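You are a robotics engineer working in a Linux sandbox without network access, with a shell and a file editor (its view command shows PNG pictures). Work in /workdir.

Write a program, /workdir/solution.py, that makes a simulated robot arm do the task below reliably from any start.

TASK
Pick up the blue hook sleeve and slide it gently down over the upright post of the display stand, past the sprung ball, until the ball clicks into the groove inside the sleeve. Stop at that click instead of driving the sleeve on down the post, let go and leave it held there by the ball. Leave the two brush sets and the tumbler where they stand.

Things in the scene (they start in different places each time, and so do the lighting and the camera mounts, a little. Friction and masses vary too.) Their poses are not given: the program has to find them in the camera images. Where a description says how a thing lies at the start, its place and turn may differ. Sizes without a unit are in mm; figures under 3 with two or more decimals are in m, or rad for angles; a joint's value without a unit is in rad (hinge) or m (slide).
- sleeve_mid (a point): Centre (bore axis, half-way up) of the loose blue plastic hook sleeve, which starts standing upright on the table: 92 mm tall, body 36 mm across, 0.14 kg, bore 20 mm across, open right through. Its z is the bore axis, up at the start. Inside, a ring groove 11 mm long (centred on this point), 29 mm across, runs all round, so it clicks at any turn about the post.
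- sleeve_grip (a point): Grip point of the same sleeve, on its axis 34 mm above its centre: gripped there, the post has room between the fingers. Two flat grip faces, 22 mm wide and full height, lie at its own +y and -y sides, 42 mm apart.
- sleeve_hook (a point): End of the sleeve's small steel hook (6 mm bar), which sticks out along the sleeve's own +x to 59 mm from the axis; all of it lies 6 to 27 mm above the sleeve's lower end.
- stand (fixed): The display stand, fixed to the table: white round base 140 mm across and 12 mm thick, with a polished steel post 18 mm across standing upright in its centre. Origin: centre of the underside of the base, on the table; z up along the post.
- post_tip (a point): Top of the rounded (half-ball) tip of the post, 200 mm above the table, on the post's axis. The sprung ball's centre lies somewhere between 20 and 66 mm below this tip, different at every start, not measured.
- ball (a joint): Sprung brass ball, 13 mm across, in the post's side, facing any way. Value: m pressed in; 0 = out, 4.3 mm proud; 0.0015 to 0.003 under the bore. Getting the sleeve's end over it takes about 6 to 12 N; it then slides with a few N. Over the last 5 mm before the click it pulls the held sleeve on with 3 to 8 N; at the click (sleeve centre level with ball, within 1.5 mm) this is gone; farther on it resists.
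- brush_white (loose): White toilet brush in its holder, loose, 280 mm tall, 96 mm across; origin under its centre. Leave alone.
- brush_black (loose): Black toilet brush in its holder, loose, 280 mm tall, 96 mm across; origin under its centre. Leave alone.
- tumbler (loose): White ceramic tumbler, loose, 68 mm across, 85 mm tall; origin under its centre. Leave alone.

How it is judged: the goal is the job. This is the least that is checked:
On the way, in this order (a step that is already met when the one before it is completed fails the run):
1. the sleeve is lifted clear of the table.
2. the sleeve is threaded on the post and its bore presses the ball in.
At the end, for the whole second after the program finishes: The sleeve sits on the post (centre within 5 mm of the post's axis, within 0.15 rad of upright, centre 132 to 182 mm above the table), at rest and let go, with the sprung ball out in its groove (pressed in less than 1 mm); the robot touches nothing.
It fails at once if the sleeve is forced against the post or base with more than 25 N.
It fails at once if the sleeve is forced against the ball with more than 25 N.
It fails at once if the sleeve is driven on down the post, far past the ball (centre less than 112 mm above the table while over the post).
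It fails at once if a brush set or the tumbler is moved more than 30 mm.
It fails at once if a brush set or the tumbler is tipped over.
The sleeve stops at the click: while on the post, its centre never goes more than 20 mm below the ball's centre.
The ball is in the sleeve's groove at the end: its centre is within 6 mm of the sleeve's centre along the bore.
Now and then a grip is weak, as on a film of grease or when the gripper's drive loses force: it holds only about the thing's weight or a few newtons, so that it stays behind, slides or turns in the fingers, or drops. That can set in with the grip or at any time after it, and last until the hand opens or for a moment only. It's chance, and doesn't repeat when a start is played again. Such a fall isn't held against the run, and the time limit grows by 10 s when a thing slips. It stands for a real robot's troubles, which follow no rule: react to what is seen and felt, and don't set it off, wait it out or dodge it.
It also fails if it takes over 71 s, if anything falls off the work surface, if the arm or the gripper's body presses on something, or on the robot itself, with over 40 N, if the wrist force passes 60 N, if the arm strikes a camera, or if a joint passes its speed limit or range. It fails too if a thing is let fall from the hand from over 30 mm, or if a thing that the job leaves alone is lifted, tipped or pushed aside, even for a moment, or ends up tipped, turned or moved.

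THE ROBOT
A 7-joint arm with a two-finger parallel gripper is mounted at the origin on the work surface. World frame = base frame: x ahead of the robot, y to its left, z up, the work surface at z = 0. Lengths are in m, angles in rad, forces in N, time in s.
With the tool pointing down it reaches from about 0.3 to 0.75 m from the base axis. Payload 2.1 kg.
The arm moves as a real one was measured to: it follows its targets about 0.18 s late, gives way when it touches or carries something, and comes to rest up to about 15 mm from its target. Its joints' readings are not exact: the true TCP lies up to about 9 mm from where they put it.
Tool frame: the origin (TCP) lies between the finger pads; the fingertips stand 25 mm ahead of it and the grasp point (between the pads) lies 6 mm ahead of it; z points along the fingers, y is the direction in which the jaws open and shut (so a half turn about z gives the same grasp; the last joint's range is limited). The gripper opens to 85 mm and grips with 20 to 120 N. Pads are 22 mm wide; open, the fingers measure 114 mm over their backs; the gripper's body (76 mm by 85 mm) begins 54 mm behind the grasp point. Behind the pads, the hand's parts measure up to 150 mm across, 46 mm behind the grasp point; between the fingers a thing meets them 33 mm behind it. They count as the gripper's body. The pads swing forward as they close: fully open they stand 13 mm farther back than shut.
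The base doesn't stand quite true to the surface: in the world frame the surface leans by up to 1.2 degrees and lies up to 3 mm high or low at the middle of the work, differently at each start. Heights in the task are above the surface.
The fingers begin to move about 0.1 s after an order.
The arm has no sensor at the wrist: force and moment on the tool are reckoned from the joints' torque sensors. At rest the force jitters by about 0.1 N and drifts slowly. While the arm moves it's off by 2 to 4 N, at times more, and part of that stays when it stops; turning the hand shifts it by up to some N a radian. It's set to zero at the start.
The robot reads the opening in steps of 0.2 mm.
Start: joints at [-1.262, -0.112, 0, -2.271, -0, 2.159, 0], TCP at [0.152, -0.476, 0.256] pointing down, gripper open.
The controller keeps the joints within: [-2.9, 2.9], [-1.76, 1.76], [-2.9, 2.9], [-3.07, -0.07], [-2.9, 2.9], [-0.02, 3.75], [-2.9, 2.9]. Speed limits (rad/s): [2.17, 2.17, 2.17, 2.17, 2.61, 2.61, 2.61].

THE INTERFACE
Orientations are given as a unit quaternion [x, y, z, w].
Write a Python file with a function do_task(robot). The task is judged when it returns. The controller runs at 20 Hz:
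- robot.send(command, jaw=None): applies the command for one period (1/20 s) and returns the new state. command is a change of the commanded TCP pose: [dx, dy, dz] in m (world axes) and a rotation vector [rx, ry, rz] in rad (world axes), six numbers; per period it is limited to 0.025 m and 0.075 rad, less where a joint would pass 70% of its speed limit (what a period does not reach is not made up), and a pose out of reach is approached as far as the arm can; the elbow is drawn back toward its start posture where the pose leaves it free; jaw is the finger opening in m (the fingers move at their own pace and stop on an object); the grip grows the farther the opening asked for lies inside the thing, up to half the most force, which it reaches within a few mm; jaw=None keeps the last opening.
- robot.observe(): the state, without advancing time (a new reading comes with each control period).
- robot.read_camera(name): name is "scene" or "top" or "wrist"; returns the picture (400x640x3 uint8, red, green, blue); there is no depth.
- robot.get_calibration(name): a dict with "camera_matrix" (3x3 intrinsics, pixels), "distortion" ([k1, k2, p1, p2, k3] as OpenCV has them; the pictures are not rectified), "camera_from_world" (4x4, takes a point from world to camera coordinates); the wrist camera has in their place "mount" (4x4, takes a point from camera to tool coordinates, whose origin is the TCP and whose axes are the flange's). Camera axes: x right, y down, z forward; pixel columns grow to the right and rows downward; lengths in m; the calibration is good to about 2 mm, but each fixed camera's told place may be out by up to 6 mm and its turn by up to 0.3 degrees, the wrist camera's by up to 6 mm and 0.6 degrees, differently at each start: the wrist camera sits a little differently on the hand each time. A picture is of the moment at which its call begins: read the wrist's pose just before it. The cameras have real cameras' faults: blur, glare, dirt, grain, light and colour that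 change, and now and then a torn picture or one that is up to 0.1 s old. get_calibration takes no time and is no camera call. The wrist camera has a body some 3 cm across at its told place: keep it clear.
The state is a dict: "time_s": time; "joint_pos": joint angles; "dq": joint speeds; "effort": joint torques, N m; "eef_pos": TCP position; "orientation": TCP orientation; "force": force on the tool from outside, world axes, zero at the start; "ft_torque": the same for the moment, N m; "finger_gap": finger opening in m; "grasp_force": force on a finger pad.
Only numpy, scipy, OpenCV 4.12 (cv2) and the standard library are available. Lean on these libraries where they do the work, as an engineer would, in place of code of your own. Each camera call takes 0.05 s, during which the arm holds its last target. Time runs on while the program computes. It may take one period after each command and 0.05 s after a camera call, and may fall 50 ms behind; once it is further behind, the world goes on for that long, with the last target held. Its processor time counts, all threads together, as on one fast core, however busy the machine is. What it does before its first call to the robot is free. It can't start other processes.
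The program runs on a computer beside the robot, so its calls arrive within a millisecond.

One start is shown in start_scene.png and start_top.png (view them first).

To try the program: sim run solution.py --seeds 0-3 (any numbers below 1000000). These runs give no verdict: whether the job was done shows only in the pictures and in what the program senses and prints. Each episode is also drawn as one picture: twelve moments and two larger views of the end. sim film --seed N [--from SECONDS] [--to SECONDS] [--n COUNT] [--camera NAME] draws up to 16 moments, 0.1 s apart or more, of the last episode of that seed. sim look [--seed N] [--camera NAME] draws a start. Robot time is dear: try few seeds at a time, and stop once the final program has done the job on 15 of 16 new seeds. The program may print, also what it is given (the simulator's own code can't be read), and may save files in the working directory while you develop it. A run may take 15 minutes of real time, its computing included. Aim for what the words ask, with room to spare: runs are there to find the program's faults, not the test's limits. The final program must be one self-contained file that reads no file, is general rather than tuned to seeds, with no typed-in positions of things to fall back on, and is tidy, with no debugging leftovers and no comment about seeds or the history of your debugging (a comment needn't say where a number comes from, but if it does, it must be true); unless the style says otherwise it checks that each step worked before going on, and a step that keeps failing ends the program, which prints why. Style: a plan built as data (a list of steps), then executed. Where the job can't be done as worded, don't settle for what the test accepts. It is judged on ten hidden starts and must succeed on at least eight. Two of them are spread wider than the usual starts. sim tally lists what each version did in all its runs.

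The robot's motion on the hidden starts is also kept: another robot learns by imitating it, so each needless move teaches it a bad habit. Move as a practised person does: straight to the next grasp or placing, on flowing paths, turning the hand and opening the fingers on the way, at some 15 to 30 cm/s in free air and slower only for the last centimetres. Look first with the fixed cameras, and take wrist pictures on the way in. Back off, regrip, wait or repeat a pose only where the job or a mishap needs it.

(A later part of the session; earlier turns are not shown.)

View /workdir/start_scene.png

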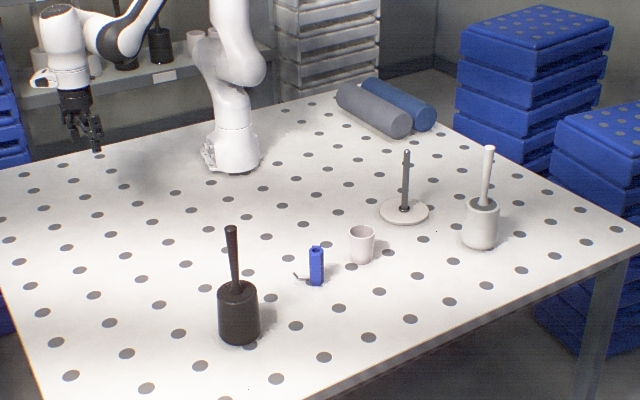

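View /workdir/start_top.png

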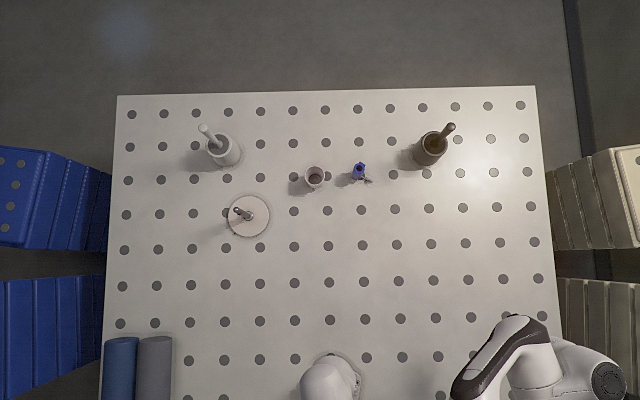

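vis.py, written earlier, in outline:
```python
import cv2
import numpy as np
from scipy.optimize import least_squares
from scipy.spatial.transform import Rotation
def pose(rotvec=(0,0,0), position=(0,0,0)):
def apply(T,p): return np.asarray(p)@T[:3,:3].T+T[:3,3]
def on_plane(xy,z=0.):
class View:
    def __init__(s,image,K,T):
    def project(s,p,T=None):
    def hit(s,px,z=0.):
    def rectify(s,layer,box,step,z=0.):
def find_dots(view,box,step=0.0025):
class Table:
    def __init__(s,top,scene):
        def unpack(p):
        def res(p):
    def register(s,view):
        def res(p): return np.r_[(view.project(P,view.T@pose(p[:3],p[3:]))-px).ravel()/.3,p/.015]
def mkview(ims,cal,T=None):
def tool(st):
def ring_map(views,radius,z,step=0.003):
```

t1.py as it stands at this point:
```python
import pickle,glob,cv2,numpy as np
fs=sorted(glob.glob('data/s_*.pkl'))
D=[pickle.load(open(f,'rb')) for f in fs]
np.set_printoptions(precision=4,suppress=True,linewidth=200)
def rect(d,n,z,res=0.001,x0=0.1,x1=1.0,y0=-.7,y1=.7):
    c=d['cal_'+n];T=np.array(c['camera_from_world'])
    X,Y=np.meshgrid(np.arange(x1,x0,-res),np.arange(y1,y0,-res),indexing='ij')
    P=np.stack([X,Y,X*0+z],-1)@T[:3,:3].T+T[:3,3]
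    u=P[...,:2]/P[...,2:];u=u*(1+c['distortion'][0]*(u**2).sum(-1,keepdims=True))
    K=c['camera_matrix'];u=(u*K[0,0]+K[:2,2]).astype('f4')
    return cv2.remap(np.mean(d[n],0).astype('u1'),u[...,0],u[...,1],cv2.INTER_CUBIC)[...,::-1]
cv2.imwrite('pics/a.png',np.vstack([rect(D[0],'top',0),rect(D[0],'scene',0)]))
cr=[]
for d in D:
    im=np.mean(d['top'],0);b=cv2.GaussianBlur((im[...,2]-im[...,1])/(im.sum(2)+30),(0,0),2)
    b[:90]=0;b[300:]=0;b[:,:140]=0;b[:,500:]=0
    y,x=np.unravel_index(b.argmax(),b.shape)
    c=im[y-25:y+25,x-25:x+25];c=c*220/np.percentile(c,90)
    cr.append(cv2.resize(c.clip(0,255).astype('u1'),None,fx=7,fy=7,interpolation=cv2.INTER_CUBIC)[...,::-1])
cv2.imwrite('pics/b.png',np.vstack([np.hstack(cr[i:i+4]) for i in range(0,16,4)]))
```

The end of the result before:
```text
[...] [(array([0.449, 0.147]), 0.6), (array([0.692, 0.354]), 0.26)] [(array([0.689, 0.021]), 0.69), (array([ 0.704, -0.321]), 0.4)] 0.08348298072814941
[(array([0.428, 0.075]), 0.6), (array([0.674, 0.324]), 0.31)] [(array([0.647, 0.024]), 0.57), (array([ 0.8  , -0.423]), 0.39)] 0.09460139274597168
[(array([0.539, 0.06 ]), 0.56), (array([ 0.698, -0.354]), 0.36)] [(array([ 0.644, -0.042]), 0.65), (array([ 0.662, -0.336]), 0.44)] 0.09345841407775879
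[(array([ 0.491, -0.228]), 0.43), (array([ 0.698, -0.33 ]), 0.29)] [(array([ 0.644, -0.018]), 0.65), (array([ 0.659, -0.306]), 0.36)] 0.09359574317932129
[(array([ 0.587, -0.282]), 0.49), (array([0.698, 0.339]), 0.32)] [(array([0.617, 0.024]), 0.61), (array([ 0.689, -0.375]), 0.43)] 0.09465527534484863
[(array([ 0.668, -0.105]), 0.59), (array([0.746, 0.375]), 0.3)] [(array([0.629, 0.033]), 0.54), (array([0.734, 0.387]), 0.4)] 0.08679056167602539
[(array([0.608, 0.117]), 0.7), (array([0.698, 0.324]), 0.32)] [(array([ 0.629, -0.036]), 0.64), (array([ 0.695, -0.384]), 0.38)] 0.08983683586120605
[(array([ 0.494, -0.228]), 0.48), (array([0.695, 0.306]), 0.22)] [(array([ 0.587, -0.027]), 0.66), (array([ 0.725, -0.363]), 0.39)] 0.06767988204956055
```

```bash
cd /workdir; cat >> vis.py <<'E'

from scipy.ndimage import map_coordinates
def sample(layer,px):
    return map_coordinates(layer,[px[...,1],px[...,0]],order=1,mode='nearest')
def blueness(view):
    im=view.image
    white=np.median(im[100:300:4,160:480:4].reshape(-1,3),0)+1
    n=im/white
    return ((n[...,2]-np.maximum(n[...,1],(n[...,0]+n[...,1])/2))/(n[...,2]+.15)).astype('f4')
def find_sleeve(top,scene):
    step=.003
    maps=[]
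    for v in (top,scene):
        b=blueness(v)
        maps.append(np.mean([cv2.blur(v.rectify(b,WORK,step,z),(9,9)) for z in (.02,.046,.075)],0))
    m=np.maximum(maps[0],0)*(np.maximum(maps[1],0)+.05)
    _,best,_,(u,v)=cv2.minMaxLoc(m)
    return np.array([WORK[0]+u*step,WORK[2]+v*step]),maps[0][v,u],maps[1][v,u]
def hook_yaw(views,xy):
    yaws=np.radians(np.arange(0,360,3))
    r=np.arange(.026,.058,.003)
    sc=0
    for v in views:
        d=np.c_[np.cos(yaws),np.sin(yaws)]
        P=on_plane(xy+d[:,None]*r[None,:,None],.011)
        px=v.project(P)
        t=px[:,-1]-px[:,0];t/=np.linalg.norm(t,axis=1,keepdims=True);n=(t[:,::-1]*[1,-1])[:,None]*2.2
        c,a,b=[sample(v.gray,px+k*n) for k in (0,1,-1)]
        ridge=np.maximum(np.minimum(a-c,b-c),np.minimum(c-a,c-b))
        sc=sc+np.clip(ridge,-.03,.3).mean(1)
    return yaws[sc.argmax()],sc
E
cat > t4.py <<'E'
import pickle,glob,time
from vis import *
fs=sorted(glob.glob('data/s_*.pkl'))
D=[pickle.load(open(f,'rb')) for f in fs]
np.set_printoptions(precision=3,suppress=True,linewidth=200)
cr=[]
for d in D:
    top,sc=[mkview(d[n],d['cal_'+n]) for n in('top','scene')]
    tb=Table(top,sc)
    xy,a,b=find_sleeve(top,sc);yaw,s=hook_yaw([top,sc],xy);print(xy,a,b,np.degrees(yaw),s.max())
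    for v in top,sc:
        c=v.project([*xy,.046]).astype(int);o=c-25
        im=v.image[o[1]:o[1]+50,o[0]:o[0]+50];im=(im*220/np.percentile(im,90)).clip(0,255).astype('u1')
        im=cv2.resize(im,None,fx=5,fy=5,interpolation=cv2.INTER_CUBIC)[...,::-1].copy()
        for p in ([*xy,.092],[*(xy+.059*np.array([np.cos(yaw),np.sin(yaw)])),.011]):
            cv2.circle(im,tuple(((v.project(p)-o+.5)*5).astype(int).tolist()),3,(0,0,255),-1)
        cr.append(im)
cv2.imwrite('pics/b.png',np.vstack([np.hstack(cr[i:i+8]) for i in range(0,32,8)]))
E
OMP_NUM_THREADS=1 python t4.py
```

View /workdir/pics/b.png

```text
[0.566 0.138] 0.08804307 0.1629774 138.0 0.19079408
[ 0.482 -0.075] 0.28333065 0.26269543 33.0 0.33413303
[0.458 0.345] 0.26266378 0.26415747 6.000000000000001 0.37014621
[ 0.623 -0.072] 0.28297877 0.24507888 339.0 0.26810813
[0.569 0.252] 0.29598624 0.320287 288.0 0.28910768
[ 0.602 -0.129] 0.26753843 0.22701605 279.0 0.2597105
[ 0.515 -0.258] 0.19958799 0.16374278 330.0 0.19286034
[0.623 0.099] 0.23491848 0.31252468 315.0 0.29040837
[ 0.623 -0.225] 0.2690908 0.30611584 39.0 0.2358936
[ 0.578 -0.216] 0.23569864 0.33041635 309.0 0.13485791
[ 0.491 -0.147] 0.25603387 0.24517982 72.0 0.44784516
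[0.641 0.147] 0.24654436 0.28398383 144.0 0.17968333
[0.446 0.285] 0.306478 0.20715739 45.0 0.23983836
[0.488 0.258] 0.29414868 0.36401334 132.0 0.2518187
[ 0.512 -0.132] 0.23481847 0.36898944 255.00000000000003 0.1572047
[0.596 0.273] 0.21514888 0.24962251 339.0 0.21915734
```

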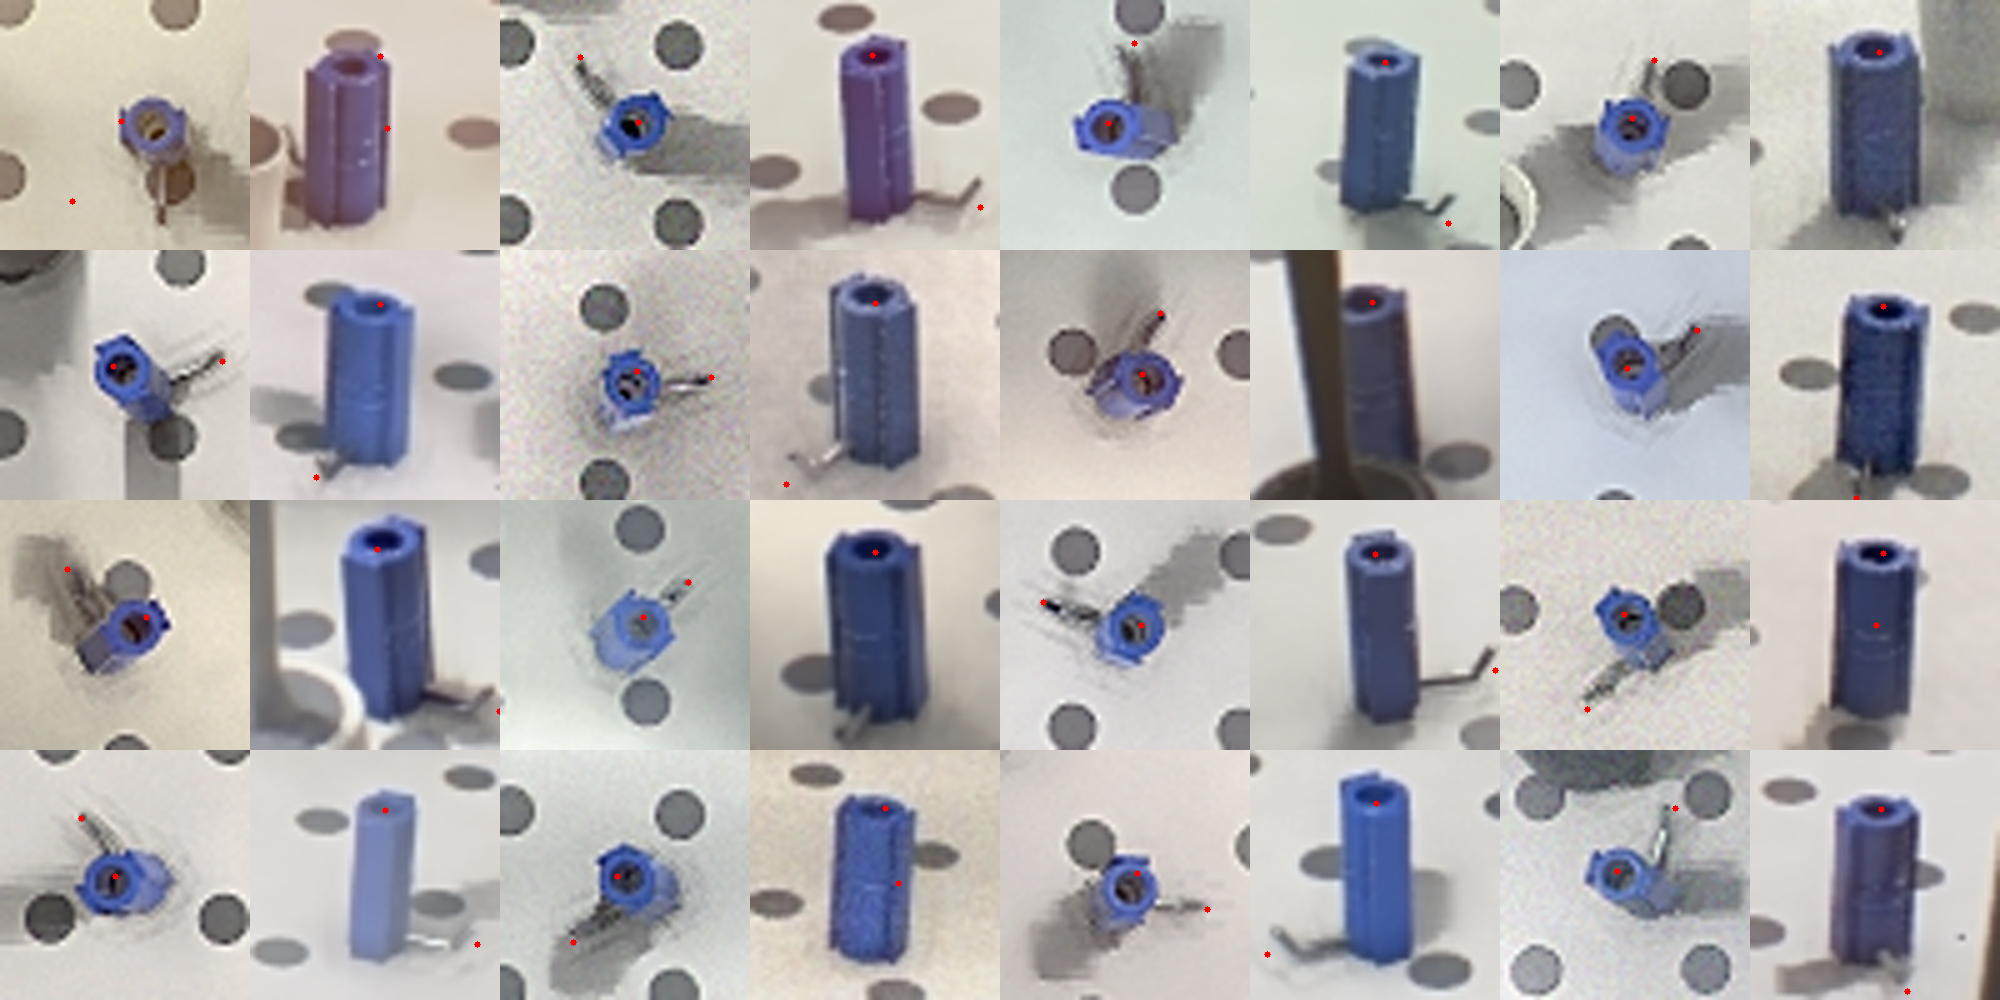

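```bash
cd /workdir; python - <<'E'
s=open('vis.py').read()
s=s.replace("""    white=np.median(im[100:300:4,160:480:4].reshape(-1,3),0)+1
    n=im/white
""","""    small=cv2.resize(im,(80,50),interpolation=cv2.INTER_AREA).astype('u1')
    white=cv2.resize(cv2.medianBlur(small,13).astype('f4'),im.shape[1::-1])+1
    n=im/white
""")
open('vis.py','w').write(s)
E
OMP_NUM_THREADS=1 python t4.py | head -3
cat > ex_body.py <<'E'
import pickle,time
def do_task(robot):
    log=[];pics=[]
    cal={n:robot.get_calibration(n) for n in('top','scene','wrist')}
    raw={n:[robot.read_camera(n) for _ in range(3)] for n in('top','scene')}
    top,sc=[mkview(raw[n],cal[n]) for n in('top','scene')]
    tb=Table(top,sc)
    xy,_,_=find_sleeve(top,sc);yaw,_=hook_yaw([top,sc],xy)
    stand=find_rings([top,sc],.07,.012,step=.002)[0][0]
    az=np.arctan2(xy[1],xy[0]);yaw=az+(yaw-az+np.pi/2)%np.pi-np.pi/2
    S={'cmd':tool(robot.observe()),'ph':''}
    def down(yaw,p): return pose((0,0,yaw),p)@pose((np.pi,0,0))
    def step(T,jaw=None):
        c=S['cmd'];st=robot.send(np.r_[T[:3,3]-c[:3,3],Rotation.from_matrix(T[:3,:3]@c[:3,:3].T).as_rotvec()],jaw)
        S['cmd']=T;log.append((S['ph'],T,st));return st
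    def pic():
        st=robot.observe();im=robot.read_camera('wrist');pics.append((S['ph'],st,im));return st,im
    def go(T,dur,jaw=None,every=0,lin=False,fmax=None):
        A=S['cmd'];n=int(dur*20);rv=Rotation.from_matrix(T[:3,:3]@A[:3,:3].T).as_rotvec()
        for i in range(1,n+1):
            s=i/n
            if not lin: s=s**3*(10-15*s+6*s*s)
            X=pose(rv*s)@A;X[:3,3]=A[:3,3]+(T[:3,3]-A[:3,3])*s
            st=step(X,jaw)
            if fmax and np.linalg.norm(st['force'])>fmax: break
            if every and i%every==0: pic()
    def wait(t,jaw=None): go(S['cmd'],t,jaw)
    def true():
        st,im=pic();v=mkview([im],cal['wrist'],inv(tb.lean)@tool(st)@cal['wrist']['mount']);r=tb.register(v)
        return v.T@inv(cal['wrist']['mount'])
    def fix(G,n=2):
        for _ in range(n):
            wait(.5);H=true();go(S['cmd']@inv(H)@G,.4)
        wait(.5);print(S['ph'],(true()[:3,3]-G[:3,3])*1e3)
    pic()
    S['ph']='over';go(down(yaw,[*xy,.26]),3,every=5)
    S['ph']='above';go(down(yaw,[*xy,.15]),1,every=4);fix(down(yaw,[*xy,.15]),1)
    S['ph']='down';go(S['cmd']@pose(position=(0,0,.06)),1,every=4);wait(.4);pic()
    S['ph']='close';wait(1,0.03);pic()
    S['ph']='lift';go(S['cmd']@pose(position=(0,0,-.23)),1.5,every=5)
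    S['ph']='carry';go(down(yaw,[*stand,.32]),2,every=4)
    S['ph']='hover';fix(down(yaw,[*stand,.31]),3)
    S['ph']='insert';go(S['cmd']@pose(position=(0,0,.155)),7,lin=True,every=10,fmax=22)
    wait(.5);pic()
    pickle.dump(dict(log=log,pics=pics,cal=cal,raw=raw,stand=stand,xy=xy,yaw=yaw),open('/workdir/data/e_%d.pkl'%time.time_ns(),'wb'))
E
cat vis.py ex_body.py > ex.py; sim run ex.py --seeds 2-4; python -c "import matplotlib"
```

```text
[0.566 0.138] 0.09498757 0.15615225 138.0 0.19079408
[ 0.482 -0.075] 0.28890815 0.25823656 33.0 0.33413303
[0.458 0.345] 0.2637446 0.2571694 6.000000000000001 0.37014621
seed 2: ran (22.25 s, 0.05 s of it while the program computed)
  peaks (forces smoothed over 0.04 s; joint_speed as a share of its limit): {'wrist_N': 23.3, 'joint_speed': 0.27}
  printed:
    above [ 1.86715089 -0.13640467 -0.4498723 ]
    hover [-0.55351439 -0.66755996  0.24211633]
seed 3: ran (22.95 s, 0.05 s of it while the program computed)
  peaks (forces smoothed over 0.04 s; joint_speed as a share of its limit): {'wrist_N': 24.19, 'joint_speed': 0.29}
  printed:
    above [ 4.22268451  1.47467966 -2.35239599]
    hover [ 0.35065126 -0.06575216 -0.19743623]
seed 4: ran (26.7 s)
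  peaks (forces smoothed over 0.04 s; joint_speed as a share of its limit): {'wrist_N': 11.5, 'joint_speed': 0.31}
  printed:
    above [ 2.3644596  -0.10442462 -1.58216856]
    hover [ 0.86685744  0.36371866 -0.5686816 ]
seed 2 drawn, picture: /workdir/pics/film_19_2.png
seed 3 drawn, picture: /workdir/pics/film_19_3.png
seed 4 drawn, picture: /workdir/pics/film_19_4.png
3 run
Traceback (most recent call last):
  File "<string>", line 1, in <module>
    import matplotlib
ModuleNotFoundError: No module named 'matplotlib'
```

```bash
cd /workdir; cat > plot.py <<'E'
import cv2,numpy as np
COL=[(0,0,220),(0,150,0),(220,0,0),(0,0,0),(200,0,200),(0,160,220)]
def plot(x,ys,w=900,h=300,title=''):
    im=np.full((h,w,3),255,'u1');ys=np.array(ys,float);x=np.array(x,float)
    lo,hi=np.nanmin(ys),np.nanmax(ys)+1e-9;x0,x1=x.min(),x.max()+1e-9
    X=lambda a:45+(a-x0)/(x1-x0)*(w-55);Y=lambda a:h-20-(a-lo)/(hi-lo)*(h-35)
    def ticks(a,b):
        s=10**np.floor(np.log10((b-a)/4));s*=[k for k in(1,2,5,10) if (b-a)/s/k<13][0];return np.arange(np.ceil(a/s)*s,b,s)
    for t in ticks(x0,x1): cv2.line(im,(int(X(t)),0),(int(X(t)),h-15),(225,)*3);cv2.putText(im,'%g'%round(t,6),(int(X(t))-8,h-3),0,.4,(0,0,0))
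    for t in ticks(lo,hi): cv2.line(im,(40,int(Y(t))),(w,int(Y(t))),(225,)*3);cv2.putText(im,'%g'%round(t,6),(0,int(Y(t))+4),0,.4,(0,0,0))
    for y,c in zip(ys,COL): cv2.polylines(im,[np.c_[X(x),Y(y)].astype('i4')],False,c,1,cv2.LINE_AA)
    cv2.putText(im,title,(60,12),0,.45,(0,0,0));return im
E
cat > t5.py <<'E'
import pickle,glob
from vis import *
from plot import plot
E=[pickle.load(open(f,'rb')) for f in sorted(glob.glob('data/e_*.pkl'))]
cols=[]
for e in E:
    L=e['log'];t=np.array([s['time_s'] for _,_,s in L]);c=np.array([T[:3,3] for _,T,_ in L]);p=np.array([s['eef_pos'] for _,_,s in L]);f=np.array([s['force'] for _,_,s in L])
    r=np.array([Rotation.from_matrix(tool(s)[:3,:3]@T[:3,:3].T).as_rotvec() for _,T,s in L])
    cd=np.array([np.interp(t-.18,t,c[:,i]) for i in range(3)]).T
    m=np.array([a=='insert' for a,_,_ in L])
    print(e['xy'],e['stand'],[(s['finger_gap'],round(s['grasp_force'],1)) for a,_,s in L if a=='close'])
    cols.append(np.vstack([plot(t,(p-cd).T*1e3,660,title='p - cmd(t-.18)'),plot(t,np.degrees(r.T).clip(-3,3),660,title='rot err'),plot(t,f.T,660,title='force'),plot(p[m,2]*1e3,f[m].T,660,title='force v z')]))
cv2.imwrite('pics/a.png',np.hstack(cols))
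rows=[]
for e in E:
    P=e['pics'];sel=[]
    for ph,k in(('over',-3),('above',-1),('down',-1),('close',-1),('hover',-1),('insert',-1)):
        im=[i for a,_,i in P if a==ph][k].astype('f4');sel.append((im*200/np.percentile(im,90)).clip(0,255).astype('u1')[...,::-1])
    rows.append(np.vstack(sel))
cv2.imwrite('pics/b.png',np.hstack(rows))
E
python t5.py
```

View /workdir/pics/a.png

View /workdir/pics/b.png

```text
[ 0.482 -0.075] [0.592 0.194] [(0.085511, 0.0), (0.085511, 0.0), (0.079919, 0.0), (0.073162, 0.0), (0.066172, 0.0), (0.058949, 0.0), (0.051493, 0.0), (0.044037, 0.1), (0.041241, 60.6), (0.041241, 60.6), (0.041241, 60.9), (0.041241, 60.8), (0.041241, 60.8), (0.041241, 60.8), (0.041241, 60.8), (0.041241, 60.9), (0.041241, 60.9), (0.041241, 60.9), (0.041241, 60.9), (0.041241, 60.9)]
[0.566 0.138] [ 0.524 -0.088] [(0.085511, 0.0), (0.085511, 0.0), (0.079919, 0.0), (0.073162, 0.0), (0.066172, 0.0), (0.058949, 0.3), (0.051493, 0.4), (0.044037, 0.4), (0.037746, 59.7), (0.037513, 59.0), (0.037513, 59.2), (0.037513, 59.3), (0.037513, 59.3), (0.037513, 59.3), (0.037513, 59.4), (0.037513, 59.4), (0.037513, 59.4), (0.037513, 59.4), (0.037513, 59.4), (0.037513, 59.5)]
[ 0.515 -0.258] [0.63  0.286] [(0.085511, 0.0), (0.085511, 0.0), (0.079919, 0.0), (0.073162, 0.0), (0.066172, 0.0), (0.058949, 0.0), (0.051493, 0.0), (0.044503, 61.6), (0.04427, 61.1), (0.04427, 61.2), (0.04427, 61.3), (0.04427, 61.3), (0.04427, 61.3), (0.04427, 61.3), (0.04427, 61.3), (0.04427, 61.3), (0.04427, 61.4), (0.04427, 61.4), (0.04427, 61.4), (0.04427, 61.4)]
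```

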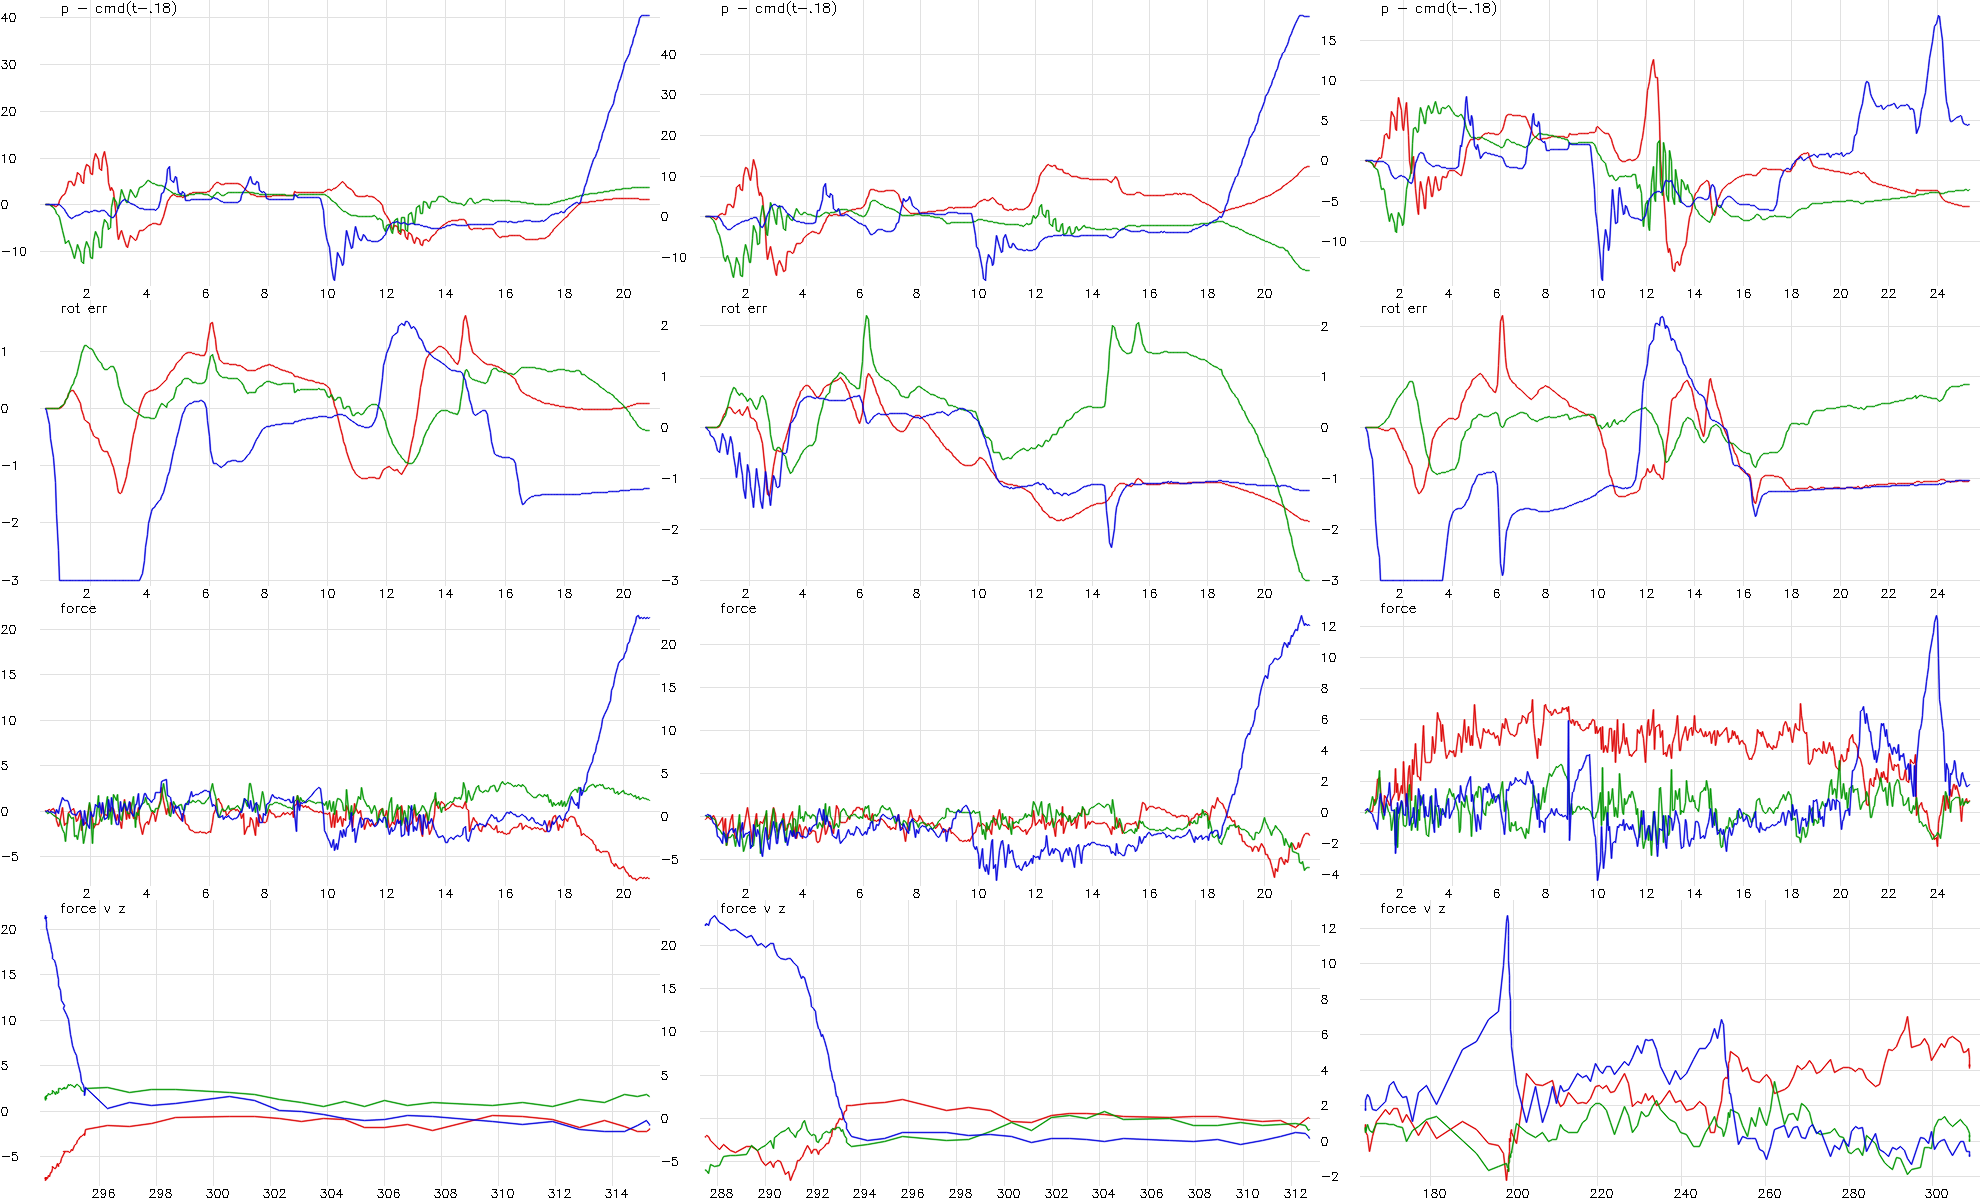

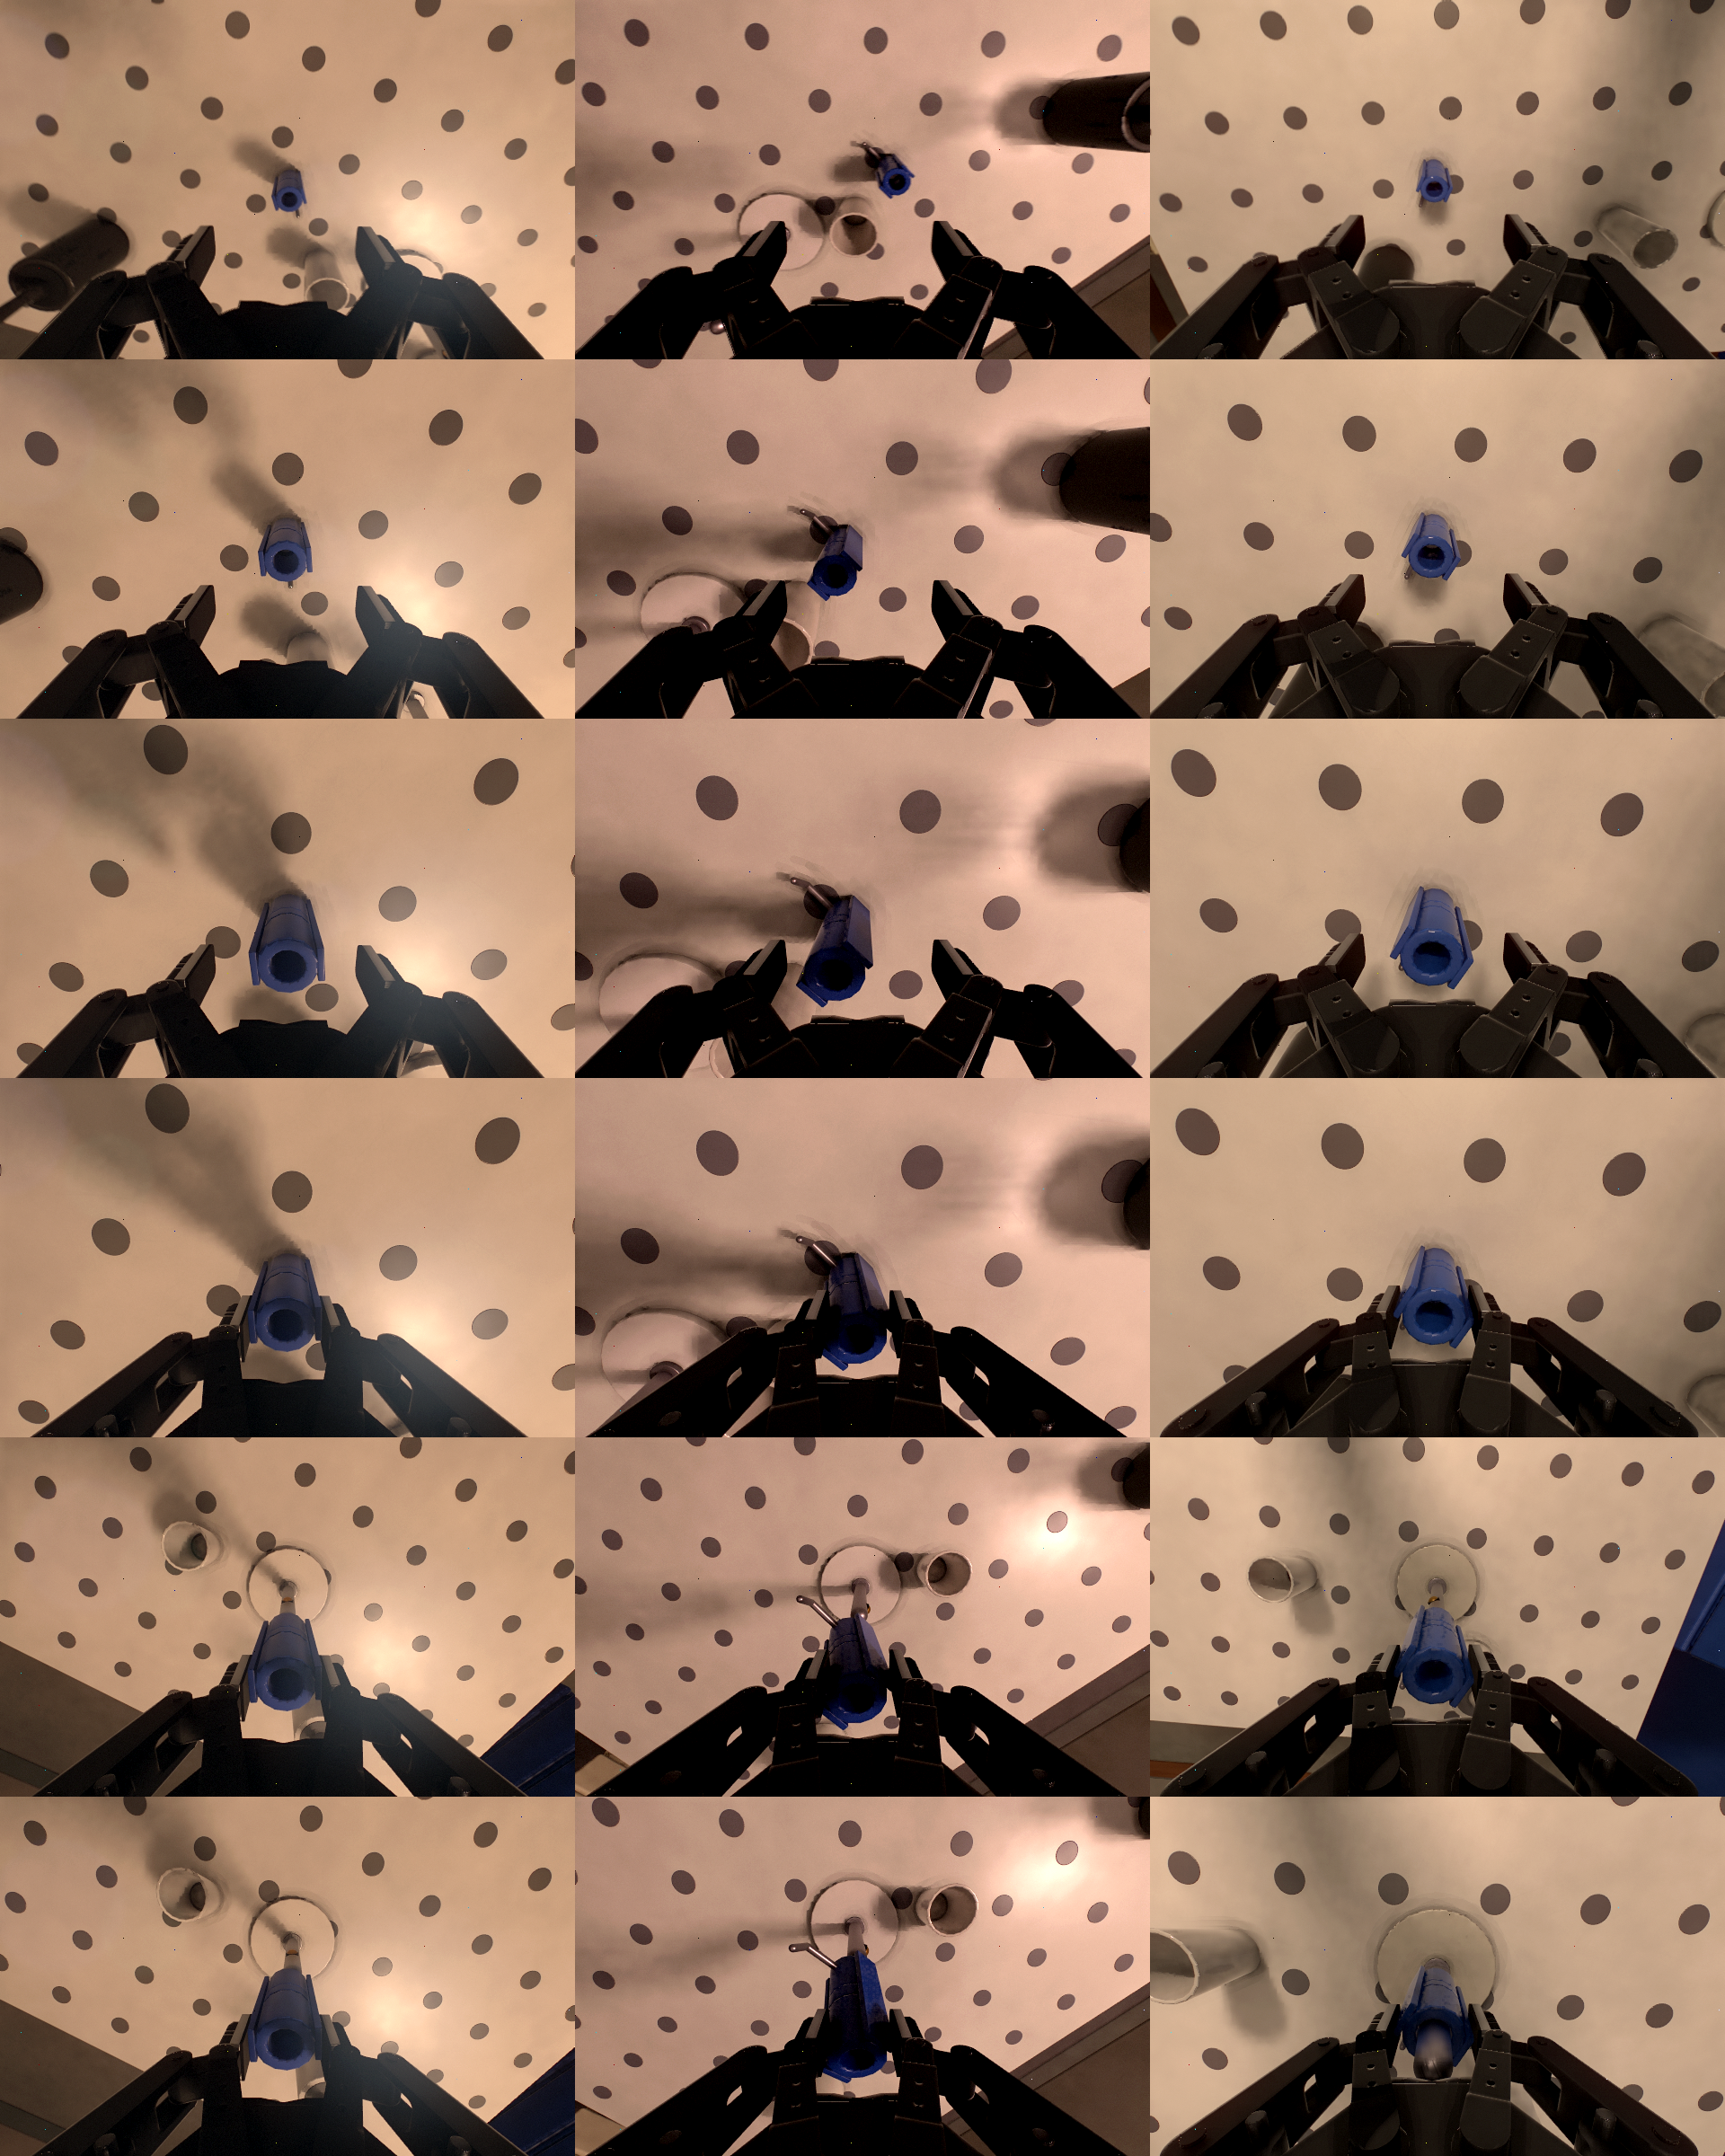

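```bash
cd /workdir; cat > t6.py <<'E'
import pickle,glob
from vis import *
E=[pickle.load(open(f,'rb')) for f in sorted(glob.glob('data/e_*.pkl'))]
rows=[]
for e in E:
    P=e['pics'];sel=[]
    for ph,k,y in(('above',-1,150),('down',-1,170),('hover',-1,110)):
        im=[i for a,_,i in P if a==ph][k].astype('f4');im=(255*(im/np.percentile(im,95)).clip(0,1)**.55).astype('u1')[...,::-1]
        sel.append(cv2.resize(im[y:y+(220 if ph=='hover' else 150),215:425],None,fx=3,fy=3,interpolation=cv2.INTER_CUBIC))
    rows.append(np.vstack(sel))
cv2.imwrite('pics/b.png',np.hstack(rows))
D=[pickle.load(open(f,'rb')) for f in sorted(glob.glob('data/s_*.pkl'))]
cr=[]
for d in D:
    im=d['wrist'][0].astype('f4');im=(255*(im/np.percentile(im,95)).clip(0,1)**.55).astype('u1')[...,::-1]
    cr.append(cv2.resize(im[230:320,170:250],None,fx=5,fy=5,interpolation=cv2.INTER_CUBIC))
cv2.imwrite('pics/a.png',np.vstack([np.hstack(cr[i:i+4]) for i in range(0,12,4)]))
E
python t6.py
```

View /workdir/pics/b.png

View /workdir/pics/a.png

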